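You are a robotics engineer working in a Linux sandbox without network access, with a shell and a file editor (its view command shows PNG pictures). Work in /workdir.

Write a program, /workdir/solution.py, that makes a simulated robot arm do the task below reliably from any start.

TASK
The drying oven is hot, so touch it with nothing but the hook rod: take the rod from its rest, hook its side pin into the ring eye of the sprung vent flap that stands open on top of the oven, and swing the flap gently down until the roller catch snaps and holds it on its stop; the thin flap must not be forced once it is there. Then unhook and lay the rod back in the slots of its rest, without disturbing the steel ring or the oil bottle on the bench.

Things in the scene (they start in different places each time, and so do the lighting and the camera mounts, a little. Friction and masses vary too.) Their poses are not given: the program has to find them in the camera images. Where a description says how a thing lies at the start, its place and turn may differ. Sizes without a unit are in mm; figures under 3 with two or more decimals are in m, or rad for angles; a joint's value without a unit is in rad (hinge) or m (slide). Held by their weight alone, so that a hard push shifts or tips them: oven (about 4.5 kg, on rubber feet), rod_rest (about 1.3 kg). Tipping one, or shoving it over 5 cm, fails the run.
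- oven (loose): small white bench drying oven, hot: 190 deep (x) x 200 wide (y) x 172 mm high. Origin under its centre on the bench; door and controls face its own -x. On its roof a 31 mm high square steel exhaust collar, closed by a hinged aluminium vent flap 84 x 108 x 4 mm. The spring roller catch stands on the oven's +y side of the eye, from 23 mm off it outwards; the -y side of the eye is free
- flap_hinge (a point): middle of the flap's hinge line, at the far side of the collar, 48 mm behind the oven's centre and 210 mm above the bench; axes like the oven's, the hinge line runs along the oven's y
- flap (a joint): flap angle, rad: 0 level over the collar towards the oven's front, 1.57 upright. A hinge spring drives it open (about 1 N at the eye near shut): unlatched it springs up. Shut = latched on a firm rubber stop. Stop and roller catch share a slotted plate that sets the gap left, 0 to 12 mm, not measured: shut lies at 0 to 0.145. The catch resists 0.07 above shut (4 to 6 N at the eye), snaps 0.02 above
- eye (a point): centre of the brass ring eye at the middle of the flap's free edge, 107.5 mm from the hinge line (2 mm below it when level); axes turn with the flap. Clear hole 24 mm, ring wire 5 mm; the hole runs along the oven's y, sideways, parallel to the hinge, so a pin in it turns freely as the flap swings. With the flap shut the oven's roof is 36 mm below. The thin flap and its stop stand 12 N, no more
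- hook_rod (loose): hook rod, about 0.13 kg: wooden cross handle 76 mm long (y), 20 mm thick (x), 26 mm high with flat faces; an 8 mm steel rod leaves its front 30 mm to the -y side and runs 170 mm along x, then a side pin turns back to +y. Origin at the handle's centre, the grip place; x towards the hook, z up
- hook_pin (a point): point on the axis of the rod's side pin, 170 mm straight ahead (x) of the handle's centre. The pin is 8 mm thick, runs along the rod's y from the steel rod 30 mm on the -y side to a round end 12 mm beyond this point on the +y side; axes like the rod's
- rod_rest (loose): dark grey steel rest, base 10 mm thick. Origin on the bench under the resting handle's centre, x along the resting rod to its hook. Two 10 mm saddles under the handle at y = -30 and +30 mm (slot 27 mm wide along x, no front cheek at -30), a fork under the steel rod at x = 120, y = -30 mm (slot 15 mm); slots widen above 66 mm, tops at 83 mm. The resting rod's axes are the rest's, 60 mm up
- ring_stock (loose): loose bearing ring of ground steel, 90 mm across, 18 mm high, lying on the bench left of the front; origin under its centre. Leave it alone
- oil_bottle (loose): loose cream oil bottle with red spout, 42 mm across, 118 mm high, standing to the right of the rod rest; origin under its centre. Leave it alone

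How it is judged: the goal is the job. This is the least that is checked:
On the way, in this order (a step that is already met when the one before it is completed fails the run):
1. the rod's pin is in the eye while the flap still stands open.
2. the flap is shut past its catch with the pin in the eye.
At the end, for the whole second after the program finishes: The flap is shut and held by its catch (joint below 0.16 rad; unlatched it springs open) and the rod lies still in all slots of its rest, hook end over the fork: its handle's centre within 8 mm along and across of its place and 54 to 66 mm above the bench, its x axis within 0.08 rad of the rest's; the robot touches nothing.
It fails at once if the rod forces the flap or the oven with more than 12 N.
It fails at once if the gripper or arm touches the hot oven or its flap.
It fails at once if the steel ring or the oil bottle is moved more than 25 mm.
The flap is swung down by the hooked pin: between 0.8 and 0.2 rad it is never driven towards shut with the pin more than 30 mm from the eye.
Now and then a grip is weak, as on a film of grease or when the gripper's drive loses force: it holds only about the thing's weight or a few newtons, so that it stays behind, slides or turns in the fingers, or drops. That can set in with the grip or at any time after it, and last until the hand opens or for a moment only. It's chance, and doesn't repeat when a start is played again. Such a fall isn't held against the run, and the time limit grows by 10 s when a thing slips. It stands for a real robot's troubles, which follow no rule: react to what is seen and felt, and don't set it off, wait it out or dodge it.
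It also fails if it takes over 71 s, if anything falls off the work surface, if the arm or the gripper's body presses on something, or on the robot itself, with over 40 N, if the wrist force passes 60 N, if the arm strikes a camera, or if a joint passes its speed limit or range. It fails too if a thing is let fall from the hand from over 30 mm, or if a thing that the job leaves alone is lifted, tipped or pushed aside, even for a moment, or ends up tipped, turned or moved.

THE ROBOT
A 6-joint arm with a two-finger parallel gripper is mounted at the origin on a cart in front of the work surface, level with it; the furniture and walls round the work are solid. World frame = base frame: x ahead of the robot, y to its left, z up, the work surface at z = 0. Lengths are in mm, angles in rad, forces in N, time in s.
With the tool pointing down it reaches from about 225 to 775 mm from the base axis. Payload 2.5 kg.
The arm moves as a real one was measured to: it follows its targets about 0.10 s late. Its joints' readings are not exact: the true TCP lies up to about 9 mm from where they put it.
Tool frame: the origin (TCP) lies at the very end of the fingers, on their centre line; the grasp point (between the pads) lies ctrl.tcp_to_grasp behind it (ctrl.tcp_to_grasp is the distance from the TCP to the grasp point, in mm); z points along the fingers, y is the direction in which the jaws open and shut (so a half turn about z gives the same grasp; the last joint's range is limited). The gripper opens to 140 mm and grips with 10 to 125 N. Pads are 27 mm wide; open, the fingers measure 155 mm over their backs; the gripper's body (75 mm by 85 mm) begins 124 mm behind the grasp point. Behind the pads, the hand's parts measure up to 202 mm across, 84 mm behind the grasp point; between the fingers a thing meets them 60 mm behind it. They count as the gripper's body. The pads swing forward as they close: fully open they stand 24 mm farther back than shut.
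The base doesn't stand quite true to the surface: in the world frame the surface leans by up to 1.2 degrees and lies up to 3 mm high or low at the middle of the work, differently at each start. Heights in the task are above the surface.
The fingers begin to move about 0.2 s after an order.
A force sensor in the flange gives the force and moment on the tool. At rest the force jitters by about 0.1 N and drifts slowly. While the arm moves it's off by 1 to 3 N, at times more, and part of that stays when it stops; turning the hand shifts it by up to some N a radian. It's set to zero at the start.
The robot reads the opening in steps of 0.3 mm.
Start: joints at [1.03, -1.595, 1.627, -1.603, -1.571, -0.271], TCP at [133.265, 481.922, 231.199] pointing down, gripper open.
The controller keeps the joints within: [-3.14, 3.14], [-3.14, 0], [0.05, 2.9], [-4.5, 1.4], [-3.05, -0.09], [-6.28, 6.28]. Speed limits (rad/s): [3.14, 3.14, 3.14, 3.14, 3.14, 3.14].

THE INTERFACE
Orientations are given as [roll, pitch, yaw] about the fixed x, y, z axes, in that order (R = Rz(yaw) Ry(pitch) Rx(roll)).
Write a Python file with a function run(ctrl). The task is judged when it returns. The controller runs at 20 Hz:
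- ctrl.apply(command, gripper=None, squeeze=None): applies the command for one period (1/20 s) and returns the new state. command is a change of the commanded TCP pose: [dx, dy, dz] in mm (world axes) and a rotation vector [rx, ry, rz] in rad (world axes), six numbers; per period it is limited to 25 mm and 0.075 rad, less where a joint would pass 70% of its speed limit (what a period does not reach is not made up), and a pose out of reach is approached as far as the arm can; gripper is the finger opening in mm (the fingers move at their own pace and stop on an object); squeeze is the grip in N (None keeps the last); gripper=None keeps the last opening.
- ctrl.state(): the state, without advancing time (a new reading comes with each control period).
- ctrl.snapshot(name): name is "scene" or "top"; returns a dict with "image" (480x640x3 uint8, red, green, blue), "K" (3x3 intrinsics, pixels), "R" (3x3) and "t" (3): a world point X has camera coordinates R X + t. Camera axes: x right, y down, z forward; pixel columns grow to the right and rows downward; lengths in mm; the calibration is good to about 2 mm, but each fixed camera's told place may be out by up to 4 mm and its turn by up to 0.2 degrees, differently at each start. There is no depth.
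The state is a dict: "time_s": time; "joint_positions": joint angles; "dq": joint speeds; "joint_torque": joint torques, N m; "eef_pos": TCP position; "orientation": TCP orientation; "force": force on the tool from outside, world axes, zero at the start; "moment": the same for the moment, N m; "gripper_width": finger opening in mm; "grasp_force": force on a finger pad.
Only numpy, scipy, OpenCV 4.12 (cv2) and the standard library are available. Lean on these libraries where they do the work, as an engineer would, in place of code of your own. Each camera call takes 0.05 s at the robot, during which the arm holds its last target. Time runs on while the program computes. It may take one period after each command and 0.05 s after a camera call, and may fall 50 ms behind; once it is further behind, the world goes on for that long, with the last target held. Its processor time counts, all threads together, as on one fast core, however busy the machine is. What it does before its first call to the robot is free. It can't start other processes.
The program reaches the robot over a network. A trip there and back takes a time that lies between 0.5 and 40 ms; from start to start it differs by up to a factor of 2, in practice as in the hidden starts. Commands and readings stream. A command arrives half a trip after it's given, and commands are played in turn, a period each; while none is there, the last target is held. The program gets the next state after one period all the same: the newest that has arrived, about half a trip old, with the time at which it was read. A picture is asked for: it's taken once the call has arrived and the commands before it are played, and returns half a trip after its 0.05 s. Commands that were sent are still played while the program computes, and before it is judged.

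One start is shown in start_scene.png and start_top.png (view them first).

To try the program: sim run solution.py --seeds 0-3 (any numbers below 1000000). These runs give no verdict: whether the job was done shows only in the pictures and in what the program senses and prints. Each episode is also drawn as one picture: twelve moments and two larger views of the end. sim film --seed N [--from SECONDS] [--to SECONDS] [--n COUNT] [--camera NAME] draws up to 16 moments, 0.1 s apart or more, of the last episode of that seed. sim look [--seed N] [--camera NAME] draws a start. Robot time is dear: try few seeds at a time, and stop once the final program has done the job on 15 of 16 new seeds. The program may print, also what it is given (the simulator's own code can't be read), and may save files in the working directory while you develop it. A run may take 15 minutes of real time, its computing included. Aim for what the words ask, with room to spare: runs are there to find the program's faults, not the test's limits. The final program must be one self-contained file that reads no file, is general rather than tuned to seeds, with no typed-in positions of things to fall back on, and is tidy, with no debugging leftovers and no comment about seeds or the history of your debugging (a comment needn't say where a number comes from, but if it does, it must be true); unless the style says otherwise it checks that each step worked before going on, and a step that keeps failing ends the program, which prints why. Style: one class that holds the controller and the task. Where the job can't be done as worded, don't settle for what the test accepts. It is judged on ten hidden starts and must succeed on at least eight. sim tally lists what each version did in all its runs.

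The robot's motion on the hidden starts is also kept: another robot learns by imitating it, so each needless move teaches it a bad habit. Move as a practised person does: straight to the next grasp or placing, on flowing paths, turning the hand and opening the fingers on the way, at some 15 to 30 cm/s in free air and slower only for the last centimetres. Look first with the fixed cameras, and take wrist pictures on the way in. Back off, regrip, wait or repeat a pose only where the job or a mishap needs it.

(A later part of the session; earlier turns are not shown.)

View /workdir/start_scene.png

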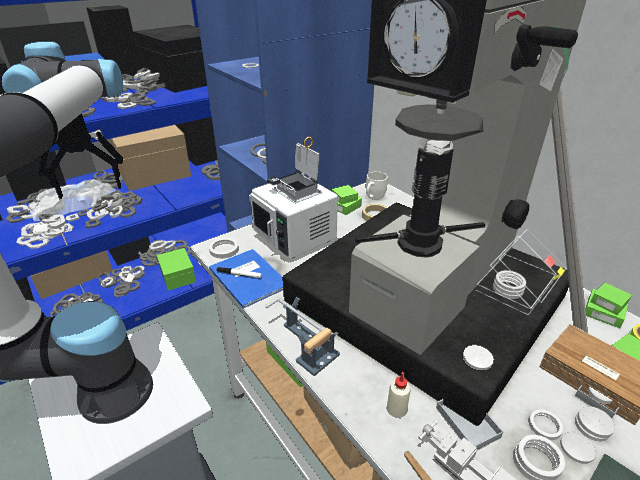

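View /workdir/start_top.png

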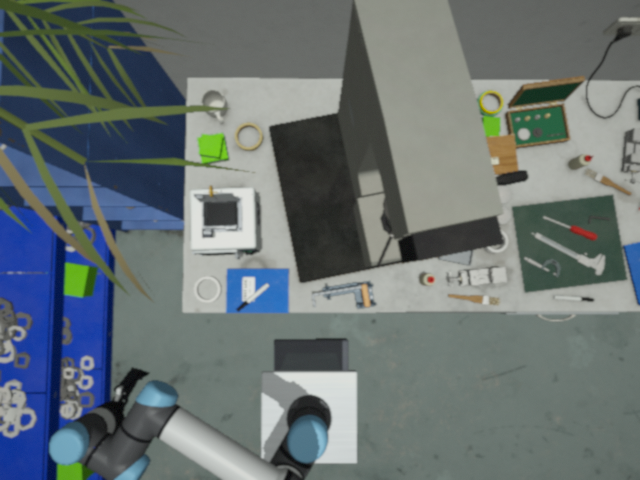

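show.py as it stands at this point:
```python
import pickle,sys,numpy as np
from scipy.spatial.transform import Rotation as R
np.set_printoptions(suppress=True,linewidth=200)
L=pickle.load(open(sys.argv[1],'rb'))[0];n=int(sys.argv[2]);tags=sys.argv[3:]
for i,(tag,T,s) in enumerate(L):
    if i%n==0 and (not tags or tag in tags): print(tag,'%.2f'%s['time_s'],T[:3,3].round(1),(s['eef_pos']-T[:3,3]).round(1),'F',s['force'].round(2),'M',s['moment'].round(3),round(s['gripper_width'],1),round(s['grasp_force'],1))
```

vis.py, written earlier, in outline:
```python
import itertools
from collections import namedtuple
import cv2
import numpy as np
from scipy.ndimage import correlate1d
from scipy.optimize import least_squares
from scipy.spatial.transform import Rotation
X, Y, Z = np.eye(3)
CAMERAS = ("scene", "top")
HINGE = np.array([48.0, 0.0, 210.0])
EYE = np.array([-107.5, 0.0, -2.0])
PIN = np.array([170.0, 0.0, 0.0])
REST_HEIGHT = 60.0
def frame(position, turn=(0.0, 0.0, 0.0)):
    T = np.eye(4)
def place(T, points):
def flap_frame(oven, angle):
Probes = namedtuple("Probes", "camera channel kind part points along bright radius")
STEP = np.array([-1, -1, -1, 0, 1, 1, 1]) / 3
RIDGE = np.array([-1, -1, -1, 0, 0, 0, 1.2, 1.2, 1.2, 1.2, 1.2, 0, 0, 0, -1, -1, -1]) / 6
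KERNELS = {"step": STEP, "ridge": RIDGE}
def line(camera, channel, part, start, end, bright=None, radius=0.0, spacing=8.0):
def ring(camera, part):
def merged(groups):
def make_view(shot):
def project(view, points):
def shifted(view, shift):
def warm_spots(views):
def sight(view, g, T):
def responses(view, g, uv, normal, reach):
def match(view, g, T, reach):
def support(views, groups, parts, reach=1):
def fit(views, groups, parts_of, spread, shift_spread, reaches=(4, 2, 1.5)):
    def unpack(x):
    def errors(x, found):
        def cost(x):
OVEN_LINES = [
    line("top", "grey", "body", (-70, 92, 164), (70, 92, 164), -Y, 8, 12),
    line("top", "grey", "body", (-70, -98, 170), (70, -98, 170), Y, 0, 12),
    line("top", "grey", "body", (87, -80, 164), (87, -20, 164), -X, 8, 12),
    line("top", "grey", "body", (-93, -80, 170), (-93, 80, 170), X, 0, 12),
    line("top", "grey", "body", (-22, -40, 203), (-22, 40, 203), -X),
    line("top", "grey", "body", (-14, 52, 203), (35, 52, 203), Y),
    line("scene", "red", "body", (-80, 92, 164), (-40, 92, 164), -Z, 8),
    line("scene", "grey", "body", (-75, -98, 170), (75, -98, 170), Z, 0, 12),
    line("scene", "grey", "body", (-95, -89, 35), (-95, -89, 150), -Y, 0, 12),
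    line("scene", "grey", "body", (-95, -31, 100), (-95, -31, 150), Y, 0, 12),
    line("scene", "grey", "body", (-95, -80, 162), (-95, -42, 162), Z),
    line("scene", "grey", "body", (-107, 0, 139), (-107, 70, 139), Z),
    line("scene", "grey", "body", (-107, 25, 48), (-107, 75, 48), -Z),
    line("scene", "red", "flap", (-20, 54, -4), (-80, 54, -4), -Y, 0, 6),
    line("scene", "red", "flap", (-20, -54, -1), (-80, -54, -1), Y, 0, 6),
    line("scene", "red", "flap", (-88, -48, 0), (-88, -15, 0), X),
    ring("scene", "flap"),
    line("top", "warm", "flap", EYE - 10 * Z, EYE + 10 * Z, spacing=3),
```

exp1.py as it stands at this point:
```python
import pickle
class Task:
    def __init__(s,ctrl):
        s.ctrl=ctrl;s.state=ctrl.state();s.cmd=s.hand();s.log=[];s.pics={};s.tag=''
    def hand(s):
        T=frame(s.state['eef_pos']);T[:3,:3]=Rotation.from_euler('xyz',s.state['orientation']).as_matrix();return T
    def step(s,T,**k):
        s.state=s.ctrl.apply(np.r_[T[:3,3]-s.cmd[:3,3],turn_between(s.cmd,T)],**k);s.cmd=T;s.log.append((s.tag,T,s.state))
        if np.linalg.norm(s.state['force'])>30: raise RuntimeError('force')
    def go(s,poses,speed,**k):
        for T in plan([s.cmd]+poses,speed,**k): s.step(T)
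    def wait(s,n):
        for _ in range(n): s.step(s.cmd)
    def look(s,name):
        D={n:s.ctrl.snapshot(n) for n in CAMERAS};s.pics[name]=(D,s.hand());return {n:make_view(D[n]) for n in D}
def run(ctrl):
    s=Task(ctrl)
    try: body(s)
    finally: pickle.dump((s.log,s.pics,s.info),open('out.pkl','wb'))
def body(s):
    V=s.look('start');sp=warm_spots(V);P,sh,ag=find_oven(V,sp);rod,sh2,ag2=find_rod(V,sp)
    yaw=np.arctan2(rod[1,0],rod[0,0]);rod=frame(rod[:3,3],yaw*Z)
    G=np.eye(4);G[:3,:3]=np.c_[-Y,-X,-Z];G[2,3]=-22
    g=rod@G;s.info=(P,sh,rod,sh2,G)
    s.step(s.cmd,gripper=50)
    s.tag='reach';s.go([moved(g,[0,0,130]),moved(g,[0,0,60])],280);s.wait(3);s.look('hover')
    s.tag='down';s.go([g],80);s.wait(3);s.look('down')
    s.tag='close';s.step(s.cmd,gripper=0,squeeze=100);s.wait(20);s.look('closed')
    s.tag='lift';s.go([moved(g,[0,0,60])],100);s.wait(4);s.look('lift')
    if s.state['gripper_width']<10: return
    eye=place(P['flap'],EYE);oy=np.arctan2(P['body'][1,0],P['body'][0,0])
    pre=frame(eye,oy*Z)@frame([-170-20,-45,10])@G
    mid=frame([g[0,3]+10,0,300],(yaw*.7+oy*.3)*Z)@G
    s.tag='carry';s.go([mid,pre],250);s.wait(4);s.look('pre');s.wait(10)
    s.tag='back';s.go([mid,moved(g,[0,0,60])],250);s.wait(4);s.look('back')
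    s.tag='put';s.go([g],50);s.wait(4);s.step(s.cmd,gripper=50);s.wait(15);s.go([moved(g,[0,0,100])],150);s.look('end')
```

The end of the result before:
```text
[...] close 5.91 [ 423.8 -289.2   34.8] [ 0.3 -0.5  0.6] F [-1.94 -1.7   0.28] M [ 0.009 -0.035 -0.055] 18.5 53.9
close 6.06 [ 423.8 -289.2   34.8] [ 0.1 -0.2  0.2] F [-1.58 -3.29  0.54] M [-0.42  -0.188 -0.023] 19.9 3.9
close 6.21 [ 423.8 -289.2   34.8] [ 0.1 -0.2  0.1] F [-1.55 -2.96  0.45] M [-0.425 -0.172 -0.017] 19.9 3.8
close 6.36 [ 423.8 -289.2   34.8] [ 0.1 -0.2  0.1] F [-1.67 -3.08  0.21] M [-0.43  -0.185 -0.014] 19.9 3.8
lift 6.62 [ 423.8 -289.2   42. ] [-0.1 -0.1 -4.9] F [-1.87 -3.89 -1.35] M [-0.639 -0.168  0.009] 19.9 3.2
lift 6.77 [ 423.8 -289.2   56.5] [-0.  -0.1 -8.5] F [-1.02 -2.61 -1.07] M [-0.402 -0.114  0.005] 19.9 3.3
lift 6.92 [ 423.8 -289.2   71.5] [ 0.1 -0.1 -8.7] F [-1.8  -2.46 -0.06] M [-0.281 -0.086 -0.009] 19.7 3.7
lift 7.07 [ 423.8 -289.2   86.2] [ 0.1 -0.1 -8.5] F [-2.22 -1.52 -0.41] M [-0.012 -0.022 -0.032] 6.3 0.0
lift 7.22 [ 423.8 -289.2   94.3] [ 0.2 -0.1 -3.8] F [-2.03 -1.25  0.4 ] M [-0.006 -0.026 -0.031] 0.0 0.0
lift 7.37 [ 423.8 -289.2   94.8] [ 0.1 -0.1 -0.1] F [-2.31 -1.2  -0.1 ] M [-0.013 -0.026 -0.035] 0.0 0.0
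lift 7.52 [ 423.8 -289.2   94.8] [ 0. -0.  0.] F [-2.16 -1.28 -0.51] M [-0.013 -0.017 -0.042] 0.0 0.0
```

```bash
cd /workdir; python3 - <<'E'
s=open('exp1.py').read()
s=s.replace("    s.tag='close';s.step(s.cmd,gripper=0,squeeze=100);s.wait(20);s.look('closed')\n","""    s.tag='close'
    for k in range(3):
        s.step(s.cmd,gripper=0,squeeze=80);s.wait(16);print(s.state['grasp_force'],s.state['gripper_width'])
        if s.state['grasp_force']>30: break
        s.step(s.cmd,gripper=40);s.wait(10)
    s.look('closed')
""")
open('exp1.py','w').write(s)
E
cat vis.py mot.py exp1.py > e.py; for i in 2 5 8; do sim run e.py --seeds $i-$i; cp out.pkl e$i.pkl; done;  python3 show.py e5.pkl 1 close; python3 show.py e5.pkl 4 lift carry back put
```

```text
seed 2: stopped at 15.87 s: the program stopped with an error, or used up its computing time (15.87 s, 0.12 s of it while the program computed)
  peaks (forces smoothed over 0.04 s; joint_speed as a share of its limit): {'wrist_N': 27.95, 'joint_speed': 0.45}
  printed:
    Traceback (most recent call last):
      File "/workdir/e.py", line 291, in run
        try: body(s)
             ~~~~^^^
      File "/workdir/e.py", line 314, in body
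        s.tag='put';s.go([g],50);s.wait(4);s.step(s.cmd,gripper=50);s.wait(15);s.go([moved(g,[0,0,100])],150);s.look('end')
                    ~~~~^^^^^^^^
      File "/workdir/e.py", line 284, in go
        for T in plan([s.cmd]+poses,speed,**k): s.step(T)
                                                ~~~~~~^^^
      File "/workdir/e.py", line 282, in step
        if np.linalg.norm(s.state['force'])>30: raise RuntimeError('force')
                                                ^^^^^^^^^^^^^^^^^^^^^^^^^^^
    RuntimeError: force
    31.725343465805054 19.095000000000002
seed 2 drawn, picture: /workdir/pics/film_16_2.png
1 run
seed 5: ran (19.48 s, 0.12 s of it while the program computed)
  peaks (forces smoothed over 0.04 s; joint_speed as a share of its limit): {'wrist_N': 6.71, 'joint_speed': 0.45}
  printed:
    78.17767755222675 17.669999999999998
seed 5 drawn, picture: /workdir/pics/film_17_5.png
1 run
seed 8: ran (18.29 s, 0.18 s of it while the program computed)
  peaks (forces smoothed over 0.04 s; joint_speed as a share of its limit): {'wrist_N': 6.67, 'joint_speed': 0.45}
  printed:
    78.06127049582301 17.669999999999998
seed 8 drawn, picture: /workdir/pics/film_18_8.png
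1 run
close 5.44 [ 423.3 -318.    34.2] [ 0. -0. -0.] F [ 3.84 -0.83  0.46] M [-0.085 -0.236 -0.073] 49.9 0.0
close 5.49 [ 423.3 -318.    34.2] [-0. -0. -0.] F [ 3.93 -0.84  0.26] M [-0.082 -0.239 -0.068] 49.9 0.0
close 5.54 [ 423.3 -318.    34.2] [ 0.  0. -0.] F [ 4.08 -1.    0.54] M [-0.08  -0.235 -0.063] 49.9 0.0
close 5.59 [ 423.3 -318.    34.2] [ 0. -0. -0.] F [ 3.82 -0.92  0.58] M [-0.08  -0.234 -0.076] 49.9 0.0
close 5.64 [ 423.3 -318.    34.2] [ 0. -0.  0.] F [ 3.83 -0.88  0.36] M [-0.087 -0.235 -0.077] 40.2 0.0
close 5.69 [ 423.3 -318.    34.2] [ 0.  -0.1  0. ] F [ 4.84 -2.4   1.84] M [-0.271 -0.386 -0.076] 27.6 0.0
close 5.74 [ 423.3 -318.    34.2] [ 0.3 -0.5  0.3] F [ 3.66 -0.88  5.76] M [ 0.182 -0.155 -0.083] 17.7 78.5
close 5.79 [ 423.3 -318.    34.2] [ 0.3 -0.4  0.4] F [ 4.59 -2.07  5.46] M [-0.132 -0.297 -0.062] 17.7 78.2
close 5.84 [ 423.3 -318.    34.2] [ 0.3 -0.4  0.4] F [ 4.61 -2.02  4.9 ] M [-0.16  -0.316 -0.056] 17.7 78.2
close 5.89 [ 423.3 -318.    34.2] [ 0.3 -0.4  0.4] F [ 4.64 -2.22  4.98] M [-0.165 -0.317 -0.062] 17.7 78.2
close 5.94 [ 423.3 -318.    34.2] [ 0.3 -0.4  0.4] F [ 4.54 -1.9   5.05] M [-0.163 -0.323 -0.058] 17.7 78.2
close 5.99 [ 423.3 -318.    34.2] [ 0.3 -0.4  0.4] F [ 4.58 -1.97  4.98] M [-0.171 -0.324 -0.066] 17.7 78.2
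close 6.04 [ 423.3 -318.    34.2] [ 0.3 -0.4  0.4] F [ 4.78 -2.33  5.03] M [-0.157 -0.327 -0.065] 17.7 78.2
close 6.09 [ 423.3 -318.    34.2] [ 0.3 -0.4  0.4] F [ 4.48 -1.91  4.78] M [-0.166 -0.331 -0.068] 17.7 78.2
close 6.14 [ 423.3 -318.    34.2] [ 0.2 -0.4  0.4] F [ 4.58 -1.82  5.13] M [-0.157 -0.327 -0.059] 17.7 78.2
close 6.19 [ 423.3 -318.    34.2] [ 0.3 -0.4  0.4] F [ 4.5  -2.15  5.25] M [-0.161 -0.327 -0.077] 17.7 78.2
close 6.24 [ 423.3 -318.    34.2] [ 0.3 -0.4  0.4] F [ 4.38 -2.2   5.14] M [-0.166 -0.324 -0.061] 17.7 78.2
lift 6.40 [ 423.3 -318.    35.5] [ 0.2 -0.3 -0.8] F [ 5.02 -2.41  2.07] M [-0.376 -0.527 -0.065] 17.7 77.9
lift 6.60 [ 423.3 -318.    50.9] [-0.1 -0.  -8.1] F [ 4.46 -2.29 -3.03] M [-0.65  -0.444 -0.029] 17.7 77.9
lift 6.80 [ 423.3 -318.    70.9] [-0.   0.  -8.9] F [ 3.5  -1.2  -1.93] M [-0.137 -0.249 -0.061] 17.7 78.0
lift 7.00 [ 423.3 -318.    89.6] [-0.   0.  -7.8] F [ 4.19 -0.72 -1.63] M [-0.122 -0.248 -0.067] 17.7 78.0
lift 7.20 [ 423.3 -318.    94.2] [ 0.1 -0.1 -0.8] F [ 3.57 -0.72 -1.04] M [-0.127 -0.247 -0.061] 17.7 78.0
lift 7.40 [ 423.3 -318.    94.2] [-0.1  0.1 -0.1] F [ 3.83 -1.05 -1.54] M [-0.153 -0.247 -0.06 ] 17.7 78.0
carry 7.71 [ 423.7 -307.1  100.5] [-0.3 -6.2 -3.8] F [ 3.69 -2.34 -2.22] M [-0.278 -0.231 -0.049] 17.7 78.0
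carry 7.91 [ 424.9 -275.9  118.1] [ -0.7 -15.4  -8.9] F [ 4.72 -2.65 -2.06] M [-0.281 -0.234 -0.06 ] 17.7 78.0
carry 8.11 [ 426.9 -232.5  141.7] [ -0.9 -19.1 -10.4] F [ 4.97 -1.81 -1.87] M [-0.153 -0.263 -0.085] 18.8 38.7
carry 8.31 [ 429.5 -188.1  164.6] [ -1.  -19.4 -10. ] F [ 4.6  -1.36 -1.53] M [-0.157 -0.272 -0.099] 19.1 37.0
carry 8.51 [ 432.7 -143.3  186.6] [ -1.3 -19.6  -9.6] F [ 4.26 -1.9  -1.74] M [-0.18  -0.274 -0.107] 19.1 37.0
carry 8.71 [436.5 -98.1 207.5] [ -1.6 -19.8  -9.1] F [ 6.07 -2.83 -1.74] M [-0.202 -0.305 -0.134] 19.1 37.1
carry 8.91 [441.  -52.3 227.2] [ -1.9 -20.   -8.6] F [ 5.06 -2.71 -1.72] M [-0.253 -0.308 -0.152] 19.1 37.0
carry 9.11 [446.2  -6.1 245.5] [ -2.2 -20.3  -8. ] F [ 4.83 -2.44 -1.06] M [-0.246 -0.329 -0.189] 19.1 37.0
carry 9.31 [452.3  40.6 262.3] [ -2.6 -20.5  -7.3] F [ 5.09 -3.66 -1.25] M [-0.297 -0.315 -0.194] 19.1 37.0
carry 9.51 [459.3  87.6 277.4] [ -3.  -20.6  -6.5] F [ 4.99 -4.83 -1.37] M [-0.288 -0.301 -0.221] 19.1 37.0
carry 9.71 [466.8 132.3 289.8] [ -3.1 -19.3  -5.2] F [ 5.93 -4.71 -1.12] M [-0.303 -0.309 -0.25 ] 19.1 37.0
carry 9.91 [474.5 173.5 299.5] [ -3.3 -17.8  -4.1] F [ 4.85 -5.02 -1.46] M [-0.358 -0.286 -0.287] 19.1 37.0
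carry 10.11 [482.1 210.6 306.6] [ -3.2 -15.6  -2.9] F [ 5.2  -5.71 -1.1 ] M [-0.337 -0.284 -0.297] 19.1 37.0
carry 10.31 [487.  233.  310.2] [-1.8 -8.2 -1.4] F [ 4.11 -5.7  -1.28] M [-0.306 -0.274 -0.321] 19.1 37.0
carry 10.51 [488.3 238.6 311. ] [-0.4 -1.4 -0.4] F [ 3.94 -6.32 -1.57] M [-0.344 -0.241 -0.297] 19.1 37.0
carry 10.71 [488.3 238.7 311. ] [-0.  -0.  -0.2] F [ 3.85 -6.9  -1.32] M [-0.427 -0.235 -0.318] 19.1 37.0
carry 11.02 [488.3 238.7 311. ] [-0.1 -0.  -0.2] F [ 3.64 -7.09 -1.68] M [-0.426 -0.228 -0.314] 19.1 37.0
carry 11.22 [488.3 238.7 311. ] [-0.1 -0.  -0.2] F [ 3.98 -6.95 -1.44] M [-0.432 -0.232 -0.32 ] 19.1 37.0
back 11.42 [488.1 237.5 310.9] [0.2 1.  0. ] F [ 4.33 -6.4  -1.3 ] M [-0.378 -0.245 -0.319] 19.1 37.0
back 11.62 [485.2 225.  309. ] [1.5 7.1 0.9] F [ 4.68 -5.33 -0.74] M [-0.265 -0.266 -0.299] 19.1 37.0
back 11.82 [478.7 194.4 303.7] [ 3.1 14.8  2.5] F [ 3.97 -5.8  -0.91] M [-0.254 -0.274 -0.294] 19.1 37.1
back 12.02 [470.9 154.9 295.3] [ 3.5 17.4  3.8] F [ 4.84 -5.8  -0.95] M [-0.332 -0.277 -0.273] 19.1 37.0
back 12.22 [463.3 112.2 284.4] [ 3.4 18.9  4.9] F [ 5.96 -4.79 -0.42] M [-0.284 -0.314 -0.273] 19.1 37.1
back 12.42 [456.   66.  270.7] [ 3.3 20.3  6.2] F [ 5.87 -4.17 -0.53] M [-0.268 -0.308 -0.219] 19.1 37.0
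back 12.62 [449.4  19.1 254.8] [ 2.9 20.4  7. ] F [ 5.83 -3.67 -1.3 ] M [-0.267 -0.313 -0.215] 19.1 37.0
back 12.82 [443.7 -27.4 237.3] [ 2.6 20.2  7.7] F [ 5.43 -2.45 -1.38] M [-0.228 -0.303 -0.165] 19.1 37.0
back 13.02 [438.8 -73.4 218.3] [ 2.2 20.   8.3] F [ 4.6  -2.99 -1.43] M [-0.216 -0.31  -0.16 ] 19.1 37.0
back 13.22 [ 434.7 -118.9  198.1] [ 1.9 19.9  8.9] F [ 4.38 -2.2  -2.13] M [-0.181 -0.296 -0.15 ] 19.1 37.0
back 13.42 [ 431.2 -164.   176.7] [ 1.6 19.7  9.4] F [ 4.71 -1.94 -1.11] M [-0.177 -0.28  -0.13 ] 19.1 37.0
back 13.62 [ 428.2 -208.6  154.2] [ 1.4 19.5  9.8] F [ 4.18 -0.88 -1.85] M [-0.146 -0.288 -0.116] 19.1 37.0
back 13.82 [ 425.9 -252.7  130.8] [ 1.1 19.3 10.2] F [ 4.16 -1.27 -1.36] M [-0.121 -0.267 -0.094] 19.1 37.0
back 14.02 [ 424.2 -292.8  108.6] [ 0.7 16.4  9.1] F [ 4.38 -1.36 -1.63] M [-0.218 -0.25  -0.085] 19.1 37.0
back 14.22 [ 423.4 -314.2   96.4] [0.1 7.5 3.9] F [ 3.43 -1.3  -1.72] M [-0.244 -0.239 -0.073] 19.1 37.0
back 14.42 [ 423.3 -318.    94.2] [-0.1  0.9  0.2] F [ 4.14 -1.3  -1.48] M [-0.166 -0.238 -0.076] 19.1 37.0
back 14.62 [ 423.3 -318.    94.2] [-0.1  0.1 -0.2] F [ 3.69 -0.78 -1.3 ] M [-0.103 -0.231 -0.074] 19.1 37.0
put 14.93 [ 423.3 -318.    86.3] [-0. -0.  4.] F [ 3.94 -1.29 -0.93] M [-0.113 -0.225 -0.063] 19.1 37.0
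put 15.12 [ 423.3 -318.    76.3] [-0.   0.1  4.2] F [ 3.74 -1.21 -1.33] M [-0.13  -0.232 -0.057] 19.1 37.0
put 15.32 [ 423.3 -318.    66.3] [-0.1  0.1  4.2] F [ 4.01 -0.94 -1.64] M [-0.123 -0.243 -0.071] 19.1 37.0
put 15.53 [ 423.3 -318.    56.3] [-0.   0.1  4.2] F [ 3.47 -0.58 -1.51] M [-0.113 -0.248 -0.068] 19.1 37.0
put 15.72 [ 423.3 -318.    46.3] [-0.   0.   4.2] F [ 4.04 -1.47 -1.31] M [-0.289 -0.294 -0.061] 19.1 37.0
put 15.93 [ 423.3 -318.    36.6] [-0.  -0.1  4.1] F [ 3.67 -1.61 -0.93] M [-0.343 -0.296 -0.051] 19.1 37.0
put 16.12 [ 423.3 -318.    34.2] [ 0.  -0.1  0.4] F [ 3.96 -1.44  3.63] M [-0.1   -0.177 -0.008] 19.1 37.2
put 16.32 [ 423.3 -318.    34.2] [ 0.1 -0.1  0.2] F [ 3.   -1.09  4.25] M [ 0.175  0.124 -0.008] 19.1 37.0
put 16.52 [ 423.3 -318.    34.2] [ 0.  -0.1  0.1] F [ 3.94 -0.98  0.29] M [-0.085 -0.238 -0.063] 28.8 0.0
put 16.73 [ 423.3 -318.    34.2] [ 0. -0.  0.] F [ 4.07 -1.03  0.28] M [-0.088 -0.242 -0.073] 49.9 0.0
put 16.93 [ 423.3 -318.    34.2] [ 0. -0. -0.] F [ 4.19 -0.85  0.32] M [-0.085 -0.241 -0.064] 49.9 0.0
put 17.12 [ 423.3 -318.    35.5] [-0.   0.1 -1.2] F [ 4.2  -1.21  0.26] M [-0.084 -0.23  -0.068] 49.9 0.0
put 17.32 [ 423.3 -318.    53.2] [ -0.1   0.2 -10. ] F [ 3.59 -0.97 -0.45] M [-0.095 -0.248 -0.065] 49.9 0.0
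put 17.52 [ 423.3 -318.    83. ] [  0.   -0.  -13.1] F [ 3.78 -1.38  0.46] M [-0.103 -0.245 -0.062] 49.9 0.0
put 17.73 [ 423.3 -318.   112.9] [  0.1  -0.1 -13. ] F [ 4.05 -1.16 -0.23] M [-0.099 -0.251 -0.067] 49.9 0.0
put 17.93 [ 423.3 -318.   132.3] [ 0.2 -0.2 -6.3] F [ 4.26 -1.29  0.36] M [-0.082 -0.256 -0.069] 49.9 0.0
```

```bash
cd /workdir; python3 show.py e2.pkl 3 close lift carry put| head -70; python3 show.py e8.pkl 8 close lift carry back put
cat > pv.py <<'E'
import pickle,sys
from vis import *
def crop(d,X,r,f):
    v=make_view(d);u,w=project(v,np.array(X,float)).astype(int)
    return cv2.resize(d['image'][w-r:w+r,u-r:u+r,::-1],None,fx=f,fy=f,interpolation=cv2.INTER_CUBIC)
rows=[]
for f in ('e5.pkl','e8.pkl'):
    L,pics,info=pickle.load(open(f,'rb'))
    for c in CAMERAS:
        rows.append(np.hstack([crop(pics[n][0][c],pics[n][1][:3,3]+o,60,4) for n,o in (('hover',[0,30,0]),('down',[0,30,30]),('back',[0,50,0]),('pre',[100,0,0]))]))
cv2.imwrite('z.png',np.vstack(rows))
E
python3 pv.py
```

View /workdir/z.png

```text
close 5.44 [ 423.8 -289.2   34.8] [ 0. -0.  0.] F [-2.12 -1.36  0.43] M [-0.023 -0.02  -0.037] 49.9 0.0
close 5.59 [ 423.8 -289.2   34.8] [ 0.1 -0.1  0.1] F [-1.76 -0.84 -0.07] M [ 0.06  -0.098 -0.042] 27.6 0.0
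close 5.74 [ 423.8 -289.2   34.8] [ 0.4 -0.5  0.6] F [-1.61 -2.69  6.53] M [-0.29  -0.062 -0.034] 18.0 78.1
close 5.89 [ 423.8 -289.2   34.8] [ 0.4 -0.5  0.6] F [-1.69 -2.95  6.68] M [-0.297 -0.069 -0.041] 18.0 78.1
close 6.04 [ 423.8 -289.2   34.8] [ 0.4 -0.5  0.6] F [-1.19 -2.9   6.33] M [-0.284 -0.072 -0.045] 18.0 78.1
lift 6.30 [ 423.8 -289.2   36.1] [ 0.1 -0.2 -1. ] F [-0.98 -3.29 -0.19] M [-0.44  -0.209 -0.012] 19.7 11.2
lift 6.45 [ 423.8 -289.2   46.5] [-0.1 -0.1 -6.7] F [-1.65 -3.8  -1.39] M [-0.727 -0.189  0.015] 19.7 9.8
lift 6.60 [ 423.8 -289.2   61.5] [-0.  -0.1 -8.7] F [-2.31 -3.47 -2.53] M [-0.501 -0.145  0.006] 17.4 82.6
lift 6.75 [ 423.8 -289.2   76.5] [-0.   0.1 -8.8] F [-1.48 -1.18 -1.81] M [-0.048 -0.031 -0.031] 17.4 82.6
lift 6.90 [ 423.8 -289.2   90.2] [-0.   0.1 -7.8] F [-2.34 -1.54 -1.49] M [-0.039 -0.027 -0.021] 17.4 82.6
lift 7.05 [ 423.8 -289.2   94.8] [ 0.1 -0.1 -2. ] F [-2.18 -1.58 -1.07] M [-0.05  -0.025 -0.043] 17.4 82.6
lift 7.20 [ 423.8 -289.2   94.8] [ 0.   0.  -0.1] F [-2.24 -1.66 -1.57] M [-0.056 -0.031 -0.042] 17.4 82.6
carry 7.46 [ 423.9 -287.9   95.7] [-0.1 -1.1 -0.9] F [-2.32 -1.48 -1.94] M [-0.107 -0.021 -0.04 ] 17.4 82.6
carry 7.61 [ 424.2 -278.6  101.5] [-0.4 -6.  -4.1] F [-1.73 -2.48 -1.52] M [-0.179 -0.017 -0.031] 17.4 82.6
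carry 7.76 [ 425.1 -257.6  114.5] [ -0.7 -12.8  -8.3] F [-3.25 -2.59 -2.55] M [-0.193 -0.016 -0.04 ] 17.4 82.6
carry 7.91 [ 426.5 -227.1  132.8] [ -0.9 -17.9 -11. ] F [-3.11 -2.57 -1.75] M [-0.121 -0.026 -0.041] 17.4 82.6
carry 8.06 [ 428.4 -194.7  151.6] [ -1.  -18.8 -11. ] F [-2.89 -1.61 -0.79] M [-0.049 -0.027 -0.035] 17.4 82.6
carry 8.21 [ 430.6 -161.9  169.8] [ -1.2 -19.1 -10.6] F [-3.3  -1.77 -1.89] M [-0.049 -0.025 -0.033] 17.4 82.6
carry 8.36 [ 433.2 -128.9  187.3] [ -1.4 -19.3 -10.2] F [-3.55 -1.58 -1.78] M [-0.042 -0.019 -0.043] 17.4 82.6
carry 8.51 [436.1 -95.5 204. ] [ -1.6 -19.4  -9.8] F [-3.34 -1.7  -1.94] M [-0.05  -0.026 -0.041] 17.4 82.6
carry 8.66 [439.5 -61.7 220. ] [ -1.8 -19.7  -9.3] F [-2.92 -1.06 -2.19] M [-0.047 -0.019 -0.037] 17.4 82.6
carry 8.81 [443.4 -27.6 235.2] [ -2.1 -19.9  -8.8] F [-3.56 -1.89 -1.32] M [-0.036 -0.018 -0.036] 17.4 82.6
carry 8.96 [447.7   6.6 249.3] [ -2.4 -19.9  -8.2] F [-4.67 -1.15 -1.79] M [-0.03  -0.023 -0.034] 17.4 82.6
carry 9.11 [452.3  39.4 261.7] [ -2.5 -19.   -7.2] F [-4.5  -0.99 -1.66] M [ 0.007 -0.017 -0.034] 17.4 82.6
carry 9.26 [457.   70.2 272.4] [ -2.6 -17.8  -6.2] F [-3.96 -0.06 -2.08] M [ 0.001 -0.019 -0.034] 17.4 82.6
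carry 9.41 [461.9  99.3 281.5] [ -2.7 -16.9  -5.3] F [-4.38  0.52 -1.01] M [ 0.004 -0.019 -0.017] 17.4 82.6
carry 9.56 [466.8 126.8 289.3] [ -2.8 -16.   -4.5] F [-3.95 -0.25 -1.41] M [ 0.004 -0.015 -0.032] 17.4 82.6
carry 9.71 [471.8 152.9 295.9] [ -2.9 -15.2  -3.8] F [-3.6  -0.41 -1.53] M [ 0.006 -0.016 -0.017] 17.4 82.6
carry 9.86 [477.  177.7 301.3] [ -2.9 -14.4  -3.2] F [-4.23  0.82 -1.89] M [ 0.005 -0.018 -0.02 ] 17.4 82.6
carry 10.01 [482.  200.6 305.6] [ -2.8 -13.1  -2.5] F [-5.09  1.84 -0.71] M [ 0.031 -0.03  -0.022] 17.4 82.6
carry 10.16 [485.6 216.3 308.2] [-2.  -8.6 -1.5] F [-4.45  2.29 -1.28] M [ 0.094 -0.046 -0.009] 17.4 82.6
carry 10.31 [487.3 223.5 309.3] [-0.9 -3.6 -0.7] F [-3.93  1.93 -1.72] M [ 0.096 -0.046 -0.002] 17.4 82.6
carry 10.46 [487.6 224.7 309.4] [-0.2 -0.5 -0.3] F [-4.39  1.75 -1.47] M [ 0.042 -0.039 -0.015] 17.4 82.6
carry 10.61 [487.6 224.7 309.4] [-0.1  0.  -0.1] F [-4.52  1.39 -1.64] M [ 0.004 -0.028 -0.001] 17.4 82.6
carry 10.86 [487.6 224.7 309.4] [-0.1 -0.  -0.1] F [-4.63  1.71 -1.49] M [-0.005 -0.028  0.001] 17.4 82.6
carry 11.01 [487.6 224.7 309.4] [-0.  -0.  -0.1] F [-4.57  1.47 -1.35] M [-0.003 -0.027 -0.019] 17.4 82.6
carry 11.16 [487.6 224.7 309.4] [-0.  -0.  -0.1] F [-4.63  1.51 -1.52] M [ 0.004 -0.023  0.001] 17.4 82.6
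put 14.72 [ 423.8 -289.2   91.8] [ 0.  -0.   2.3] F [-1.64 -1.17 -1.09] M [-0.053 -0.036 -0.03 ] 17.4 82.6
put 14.87 [ 423.8 -289.2   84.4] [-0.   0.1  4.2] F [-1.88 -1.48 -1.15] M [-0.068 -0.026 -0.029] 17.4 82.6
put 15.02 [ 423.8 -289.2   76.9] [-0.1  0.1  4.3] F [-2.53 -1.66 -1.29] M [-0.065 -0.028 -0.031] 17.4 82.6
put 15.17 [ 423.8 -289.2   69.4] [-0.   0.   4.3] F [-2.48 -1.2  -1.41] M [-0.056 -0.027 -0.041] 17.4 82.6
put 15.32 [ 423.8 -289.2   61.9] [-0.1  0.1  4.2] F [-2.41 -1.23 -0.81] M [-0.06  -0.031 -0.038] 17.4 82.6
put 15.47 [ 423.8 -289.2   54.4] [-0.1  0.1  4.2] F [-2.   -2.31 -0.45] M [-0.351 -0.121 -0.008] 17.4 82.7
put 15.62 [ 423.8 -289.2   46.9] [-0.  -0.1  4.3] F [-1.76 -2.76 -0.79] M [-0.433 -0.104 -0.004] 17.4 82.6
put 15.77 [ 423.8 -289.2   39.4] [ 0.  -0.1  4.4] F [-1.66 -1.89 -0.46] M [-0.465 -0.108  0.005] 17.4 82.6
close 5.35 [ 411.5 -216.2   43.3] [ 0. -0. -0.] F [-3.27  7.33  0.19] M [-0.025 -0.001 -0.103] 40.2 0.0
close 5.75 [ 411.5 -216.2   43.3] [ 0.3 -0.3  0.3] F [-2.63  7.74  4.92] M [-0.03  -0.044 -0.09 ] 17.7 78.1
lift 6.26 [ 411.5 -216.2   55. ] [-0.2  0.2 -6.9] F [-3.2   7.78 -1.68] M [-0.062  0.008 -0.082] 17.7 77.9
lift 6.66 [ 411.5 -216.2   94.7] [-0.   0.  -8.6] F [-3.5   7.49 -1.33] M [-0.06  -0.008 -0.097] 17.7 77.9
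lift 7.06 [ 411.5 -216.2  103.3] [-0.   0.  -0.1] F [-3.19  7.43 -1.89] M [-0.069 -0.01  -0.097] 17.7 77.9
carry 7.57 [ 413.2 -187.   126.3] [ -0.9 -12.   -9.5] F [-3.2   7.33 -1.67] M [-0.194  0.005 -0.094] 17.7 77.8
carry 7.97 [ 421.2 -107.   182.6] [ -2.  -18.1 -12.1] F [-3.01  8.95 -0.92] M [-0.071  0.014 -0.099] 17.7 77.8
carry 8.37 [435.4 -21.4 232.2] [ -3.4 -19.1 -10.2] F [-2.14 11.13 -2.01] M [-0.051  0.011 -0.095] 17.7 77.8
carry 8.77 [456.3  66.3 271. ] [ -4.8 -18.8  -7.4] F [-0.06 13.14 -1.36] M [-0.014  0.02  -0.072] 17.7 77.8
carry 9.17 [480.3 144.5 295.1] [ -5.3 -16.4  -4.3] F [ 2.25 13.4  -0.92] M [-0.003  0.019 -0.042] 17.7 77.8
carry 9.57 [500.6 199.8 306. ] [-2.9 -7.6 -1.3] F [ 5.17 14.86 -0.8 ] M [ 0.093 -0.021  0.003] 17.7 77.8
carry 9.97 [502.6 205.1 306.8] [-0.1 -0.  -0.2] F [ 5.43 13.85 -1.27] M [0.    0.01  0.012] 17.7 77.8
carry 10.47 [502.6 205.1 306.8] [-0.1  0.  -0.1] F [ 5.28 13.95 -1.48] M [-0.001  0.014  0.008] 17.7 77.8
back 10.88 [497.6 192.1 304.8] [2.6 6.7 0.8] F [ 5.96 15.36 -1.5 ] M [ 0.09  -0.026  0.001] 17.7 77.9
back 11.28 [474.5 127.  290.6] [ 5.5 16.   4. ] F [ 3.71 15.68 -0.42] M [-0.006  0.009 -0.031] 17.7 78.1
back 11.68 [450.9  46.2 263.2] [ 5.1 18.5  7.1] F [ 0.92 13.03 -0.99] M [-0.002  0.013 -0.061] 17.7 78.1
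back 12.07 [431.5 -42.  221.3] [ 3.9 19.   9.9] F [-1.18 11.62 -2.03] M [-0.054  0.018 -0.091] 17.7 78.1
back 12.47 [ 418.8 -126.6  169.7] [ 2.5 18.1 11.8] F [-1.81  9.53 -0.17] M [-0.061  0.014 -0.096] 17.7 78.1
back 12.88 [ 412.3 -200.5  115.8] [ 0.9 13.   9.8] F [-2.68  7.18 -1.69] M [-0.162  0.012 -0.103] 17.7 78.1
back 13.28 [ 411.5 -216.2  103.3] [-0.1  0.3 -0. ] F [-3.05  7.51 -1.5 ] M [-0.085 -0.003 -0.104] 17.7 78.1
put 13.78 [ 411.5 -216.2   92.9] [-0.   0.   4.2] F [-2.89  8.04 -0.55] M [-0.062  0.006 -0.114] 17.7 78.1
put 14.18 [ 411.5 -216.2   72.9] [-0.   0.1  4.2] F [-2.89  7.46 -0.83] M [-0.068  0.001 -0.097] 17.7 78.1
put 14.58 [ 411.5 -216.2   52.9] [-0.   0.   4.3] F [-3.2   8.05 -1.17] M [-0.053 -0.001 -0.103] 17.7 78.1
put 14.98 [ 411.5 -216.2   43.3] [ 0.1 -0.1  0.3] F [-4.25  8.83  6.63] M [ 0.324  0.366 -0.104] 17.7 78.9
put 15.38 [ 411.5 -216.2   43.3] [ 0. -0.  0.] F [-3.17  7.79 -0.15] M [-0.031  0.001 -0.097] 39.9 0.0
put 15.78 [ 411.5 -216.2   43.3] [ 0. -0. -0.] F [-3.44  7.15  0.23] M [-0.027 -0.007 -0.096] 49.9 0.0
put 16.18 [ 411.5 -216.2   69.5] [ -0.1   0.1 -11.7] F [-3.01  7.82 -1.13] M [-0.03  -0.009 -0.098] 49.9 0.0
put 16.58 [ 411.5 -216.2  128.7] [  0.1  -0.1 -12.4] F [-3.67  6.97 -0.08] M [-0.032 -0.02  -0.104] 49.9 0.0
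```

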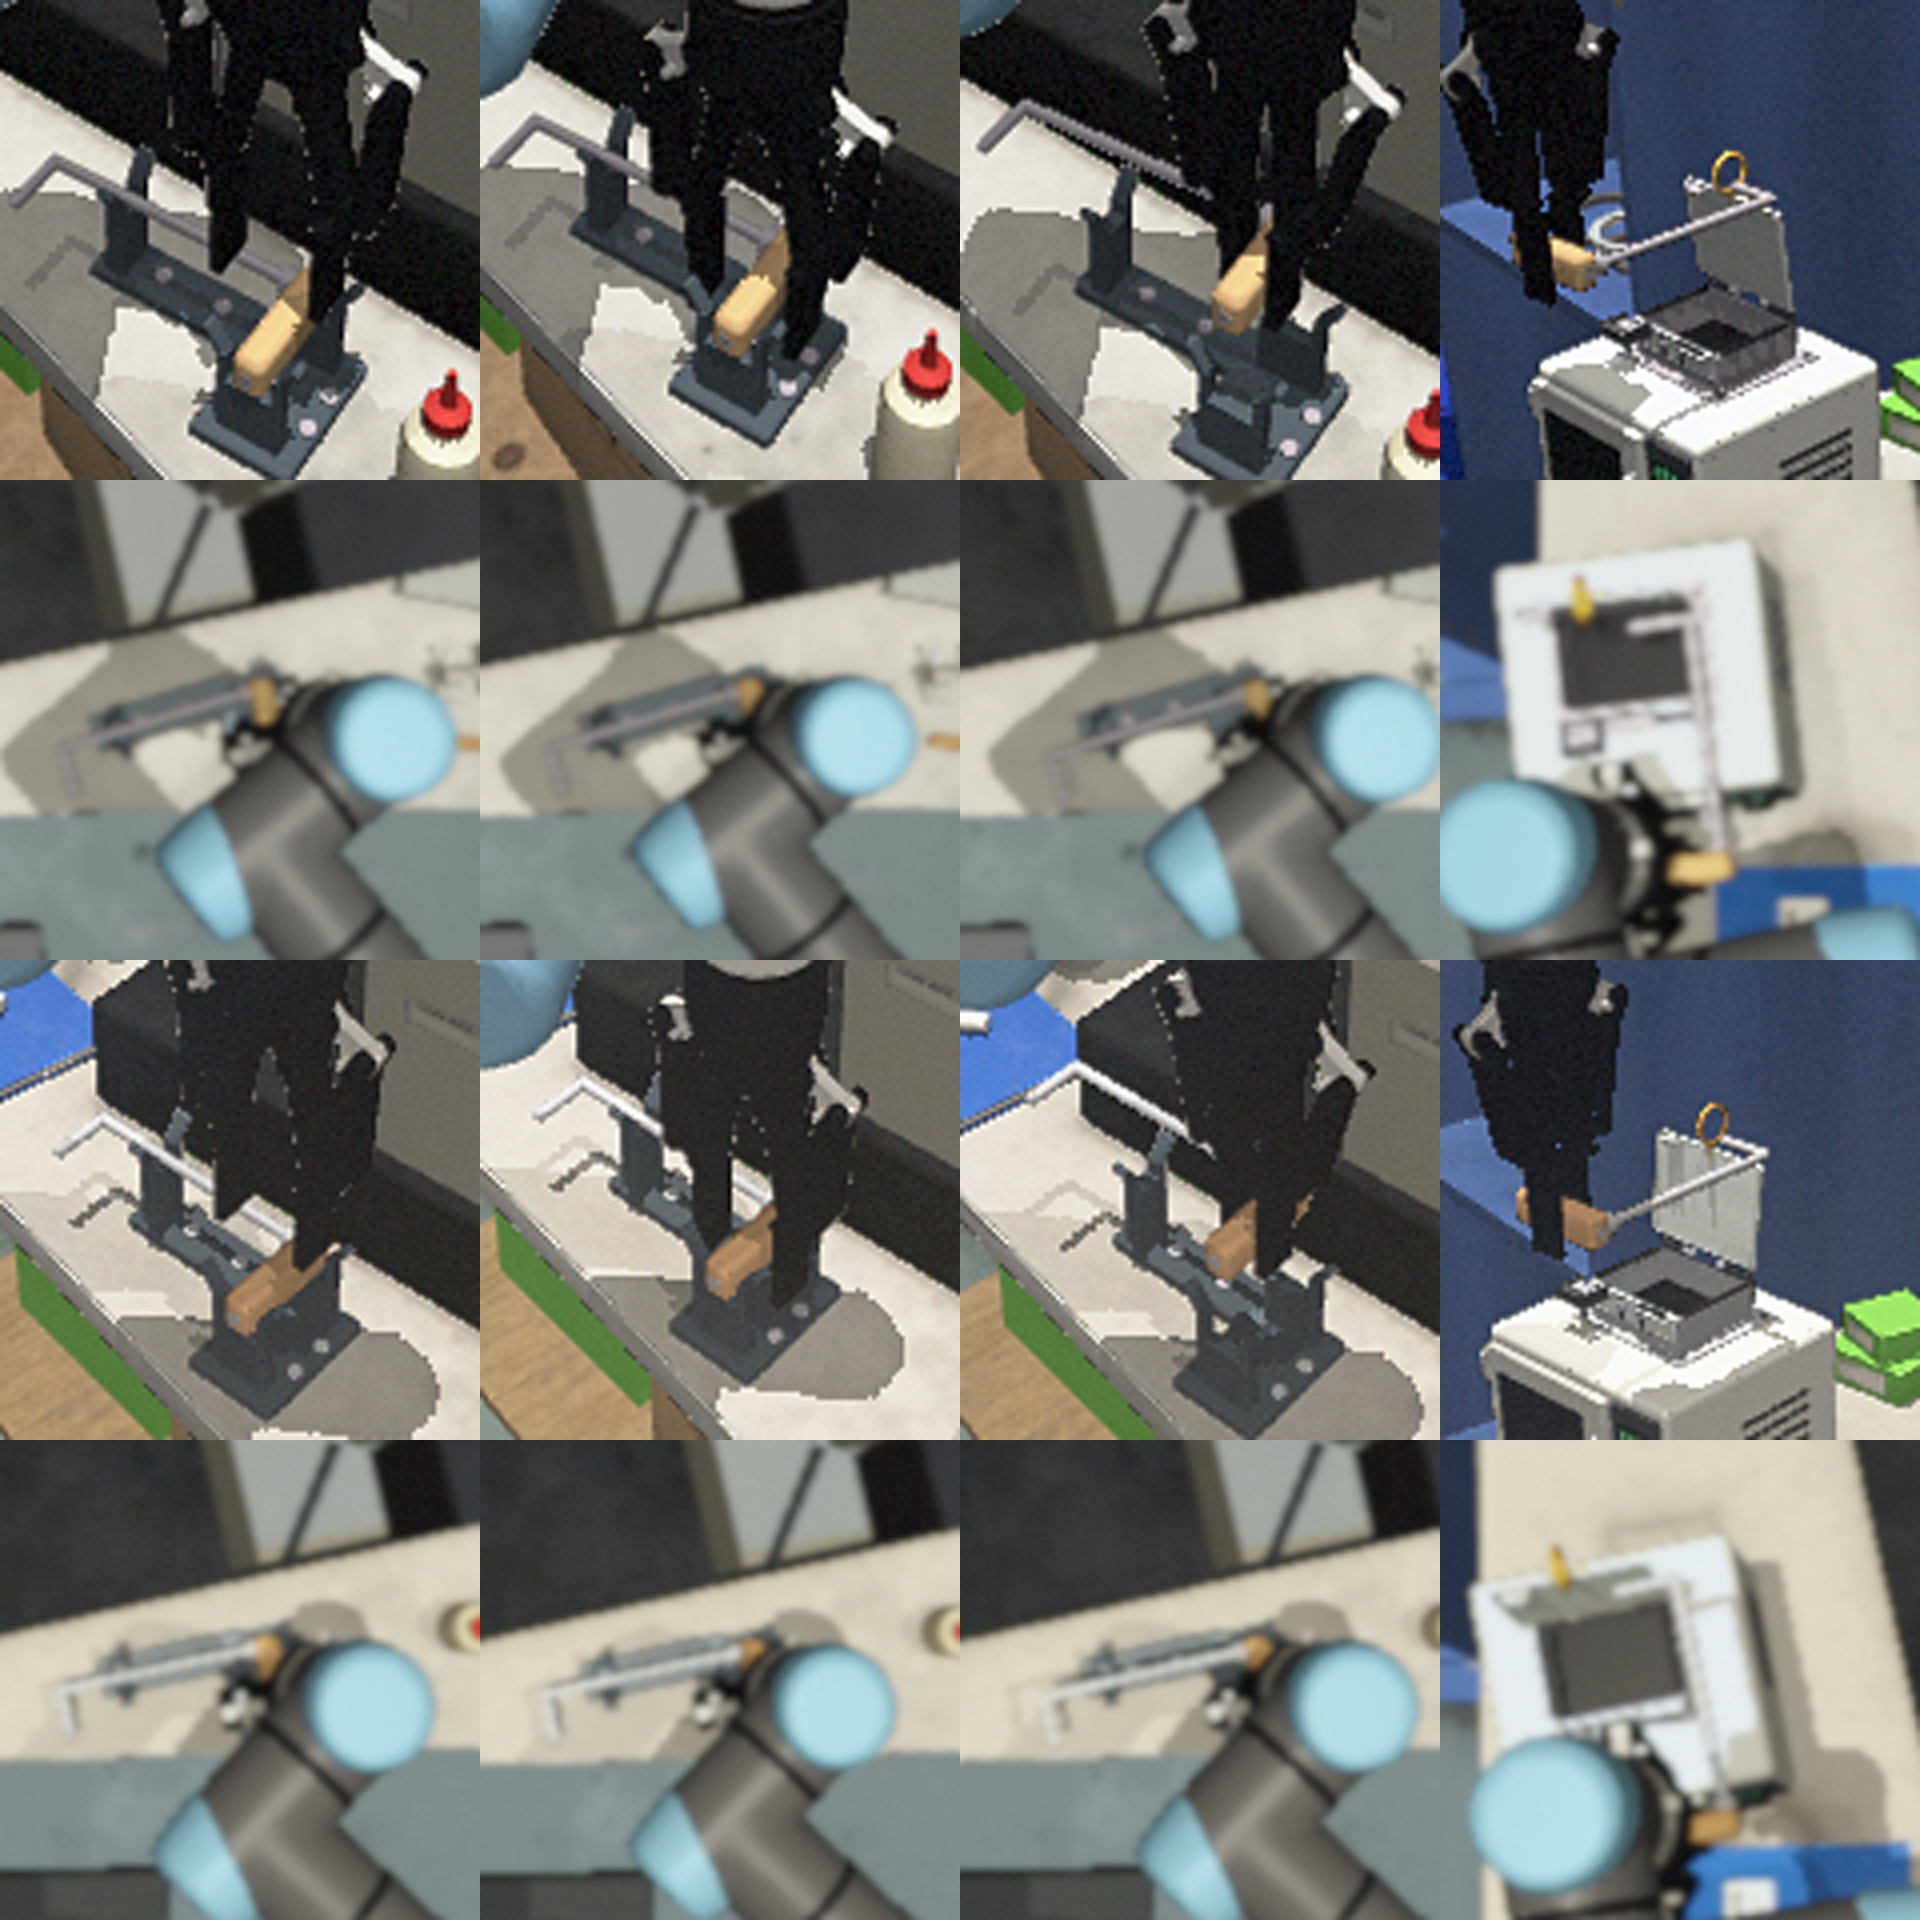

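```bash
cd /workdir; cat > prof.py <<'E'
from vis import *
import pickle
np.set_printoptions(linewidth=220,suppress=True)
for f in ('e2.pkl','e5.pkl','e8.pkl'):
    L,pics,(P,sh,rod,sh2,G)=pickle.load(open(f,'rb'))
    for n,s in (('start',sh2),('pre',sh),('back',sh2)):
        V={c:shifted(make_view(pics[n][0][c]),s[c]) for c in CAMERAS}
        T=rod if n=='start' else pics[n][1]@np.linalg.inv(G)
        for a,b in (((40,-30,0),(70,-30,0)),((135,-30,0),(162,-30,0)),((170,-20,0),(170,5,0))):
            g=line('scene','red','rod',a,b,Z,0,3)
            uv,nn,_=sight(V['scene'],g,T)
            at=(uv[:,None]+np.arange(7,-7.1,-.5)[:,None]*nn[:,None]).astype('f4')
            print(f,n.ljust(5),cv2.remap(V['scene']['red'],at,None,1).mean(0).astype(int))
E
python3 prof.py
```

```text
e2.pkl start [ 24  43  89 151 196 206 209 215 221 225 226 232 244 247 233 205 178 173 198 227 237 238 237 237 238 239 241 238 218]
e2.pkl start [ 45  92 157 199 209 215 223 229 231 231 230 237 246 240 215 180 164 177 201 209 214 225 238 243 242 242 241 241 240]
e2.pkl start [240 240 240 240 240 241 241 241 241 240 240 241 238 219 189 156 157 188 229 242 244 243 242 242 242 242 242 241 241]
e2.pkl pre   [ 63  62  63  63  62  61  62  62  62  61  61  61  58  60  71 101 153 177 158 136 114  81  60  58  59  60  60  60  60]
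e2.pkl pre   [117 116 109 110 117 139 173 179 163 143 137 143 141 151 162 179 204 195 159 134 122 119 124 133 137 136 136 136 138]
e2.pkl pre   [ 79  93 103 105  96  98 100  99  93  98 102 105 109 104  96  99 115 147 191 227 226 199 161 140 145 158 161 157 154]
e2.pkl back  [20 21 22 22 21 19 19 21 22 21 21 21 22 21 24 35 55 77 93 96 89 73 47 30 29 28 28 28 27]
e2.pkl back  [ 24  24  24  22  22  23  23  24  23  20  19  19  22  45 103 183 238 248 230 201 166 123  63  23  17  20  22  22  20]
e2.pkl back  [ 40  43  49  54  56  55  56  65  96 165 223 240 218 183 149 130 120 109 106 115 121 123 122 125 128 130 135 140 145]
e5.pkl start [217 221 224 226 227 228 228 228 228 226 223 224 233 236 219 188 157 149 182 221 235 235 234 234 235 236 237 238 238]
e5.pkl start [232 233 233 233 233 233 233 233 232 227 224 229 234 224 194 156 135 155 193 212 220 229 235 235 234 234 234 235 235]
e5.pkl start [238 239 239 239 239 238 238 238 237 233 227 228 232 225 208 173 151 161 201 230 239 238 237 237 237 237 237 237 238]
e5.pkl pre   [ 51  50  49  49  48  48  47  47  45  43  43  54  87 149 200 195 154 103  63  45  43  45  46  47  47  47  46  46  46]
e5.pkl pre   [ 78  88 103 109 111 108 102 108 124 143 155 153 154 181 203 198 158 109  79  84 108 115  97  94 100 100  97  93  91]
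e5.pkl pre   [ 47  47  47  47  46  46  47  49  50  52  53  52  52  58  76 118 179 210 189 153 129 146 185 184 153 135 132 127 125]
e5.pkl back  [12 12 10 11 12 12 12 11  9  9  8  8  9 12 17 27 40 51 56 45 23 10  9 10  9 10 16 34 70]
e5.pkl back  [ 13  13  13  12  11  12  11  11  10   9  15  32  69 114 136 135 125 111  96  77  51  54 101 149 179 191 199 208 216]
e5.pkl back  [173 173 177 182 187 187 173 149 134 130 129 120 107  99 120 171 212 216 217 218 218 218 219 219 220 220 220 221 223]
e8.pkl start [ 50  49  47  49  64 100 158 198 209 211 216 227 242 249 243 223 195 181 203 229 238 238 237 238 239 238 234 217 180]
e8.pkl start [ 53  53  52  51  52  63  95 151 195 209 214 228 243 248 239 210 179 170 187 202 210 224 236 240 240 239 240 240 240]
e8.pkl start [236 236 236 236 236 236 237 236 236 237 237 236 239 245 244 228 199 172 183 215 238 242 241 240 239 239 239 240 240]
e8.pkl pre   [ 67  69  71  73  77  79  82  86  92  94  95  99 103 109 126 162 191 183 150 121 109 113 125 135 138 142 144 147 150]
e8.pkl pre   [ 73  78  93 100 103 112 121 121 116 118 129 135 133 142 161 186 213 212 173 130 109 126 151 155 150 141 131 125 121]
e8.pkl pre   [ 57  57  57  57  57  57  58  58  59  59  58  57  57  55  57  71 112 176 220 211 167 116  92 104 135 176 193 182 171]
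e8.pkl back  [37 39 40 39 40 40 39 38 38 39 39 39 39 40 45 55 68 77 72 56 44 39 38 40 41 41 41 41 41]
e8.pkl back  [ 46  45  45  44  43  43  43  44  44  42  45  65 117 189 241 245 230 201 157  99  54  43  46  52  57  63  68  74  79]
e8.pkl back  [ 86  86  88  88  88  87  86  86  91 116 166 220 240 227 198 160 139 159 201 228 230 228 224 218 212 208 201 193 186]
```

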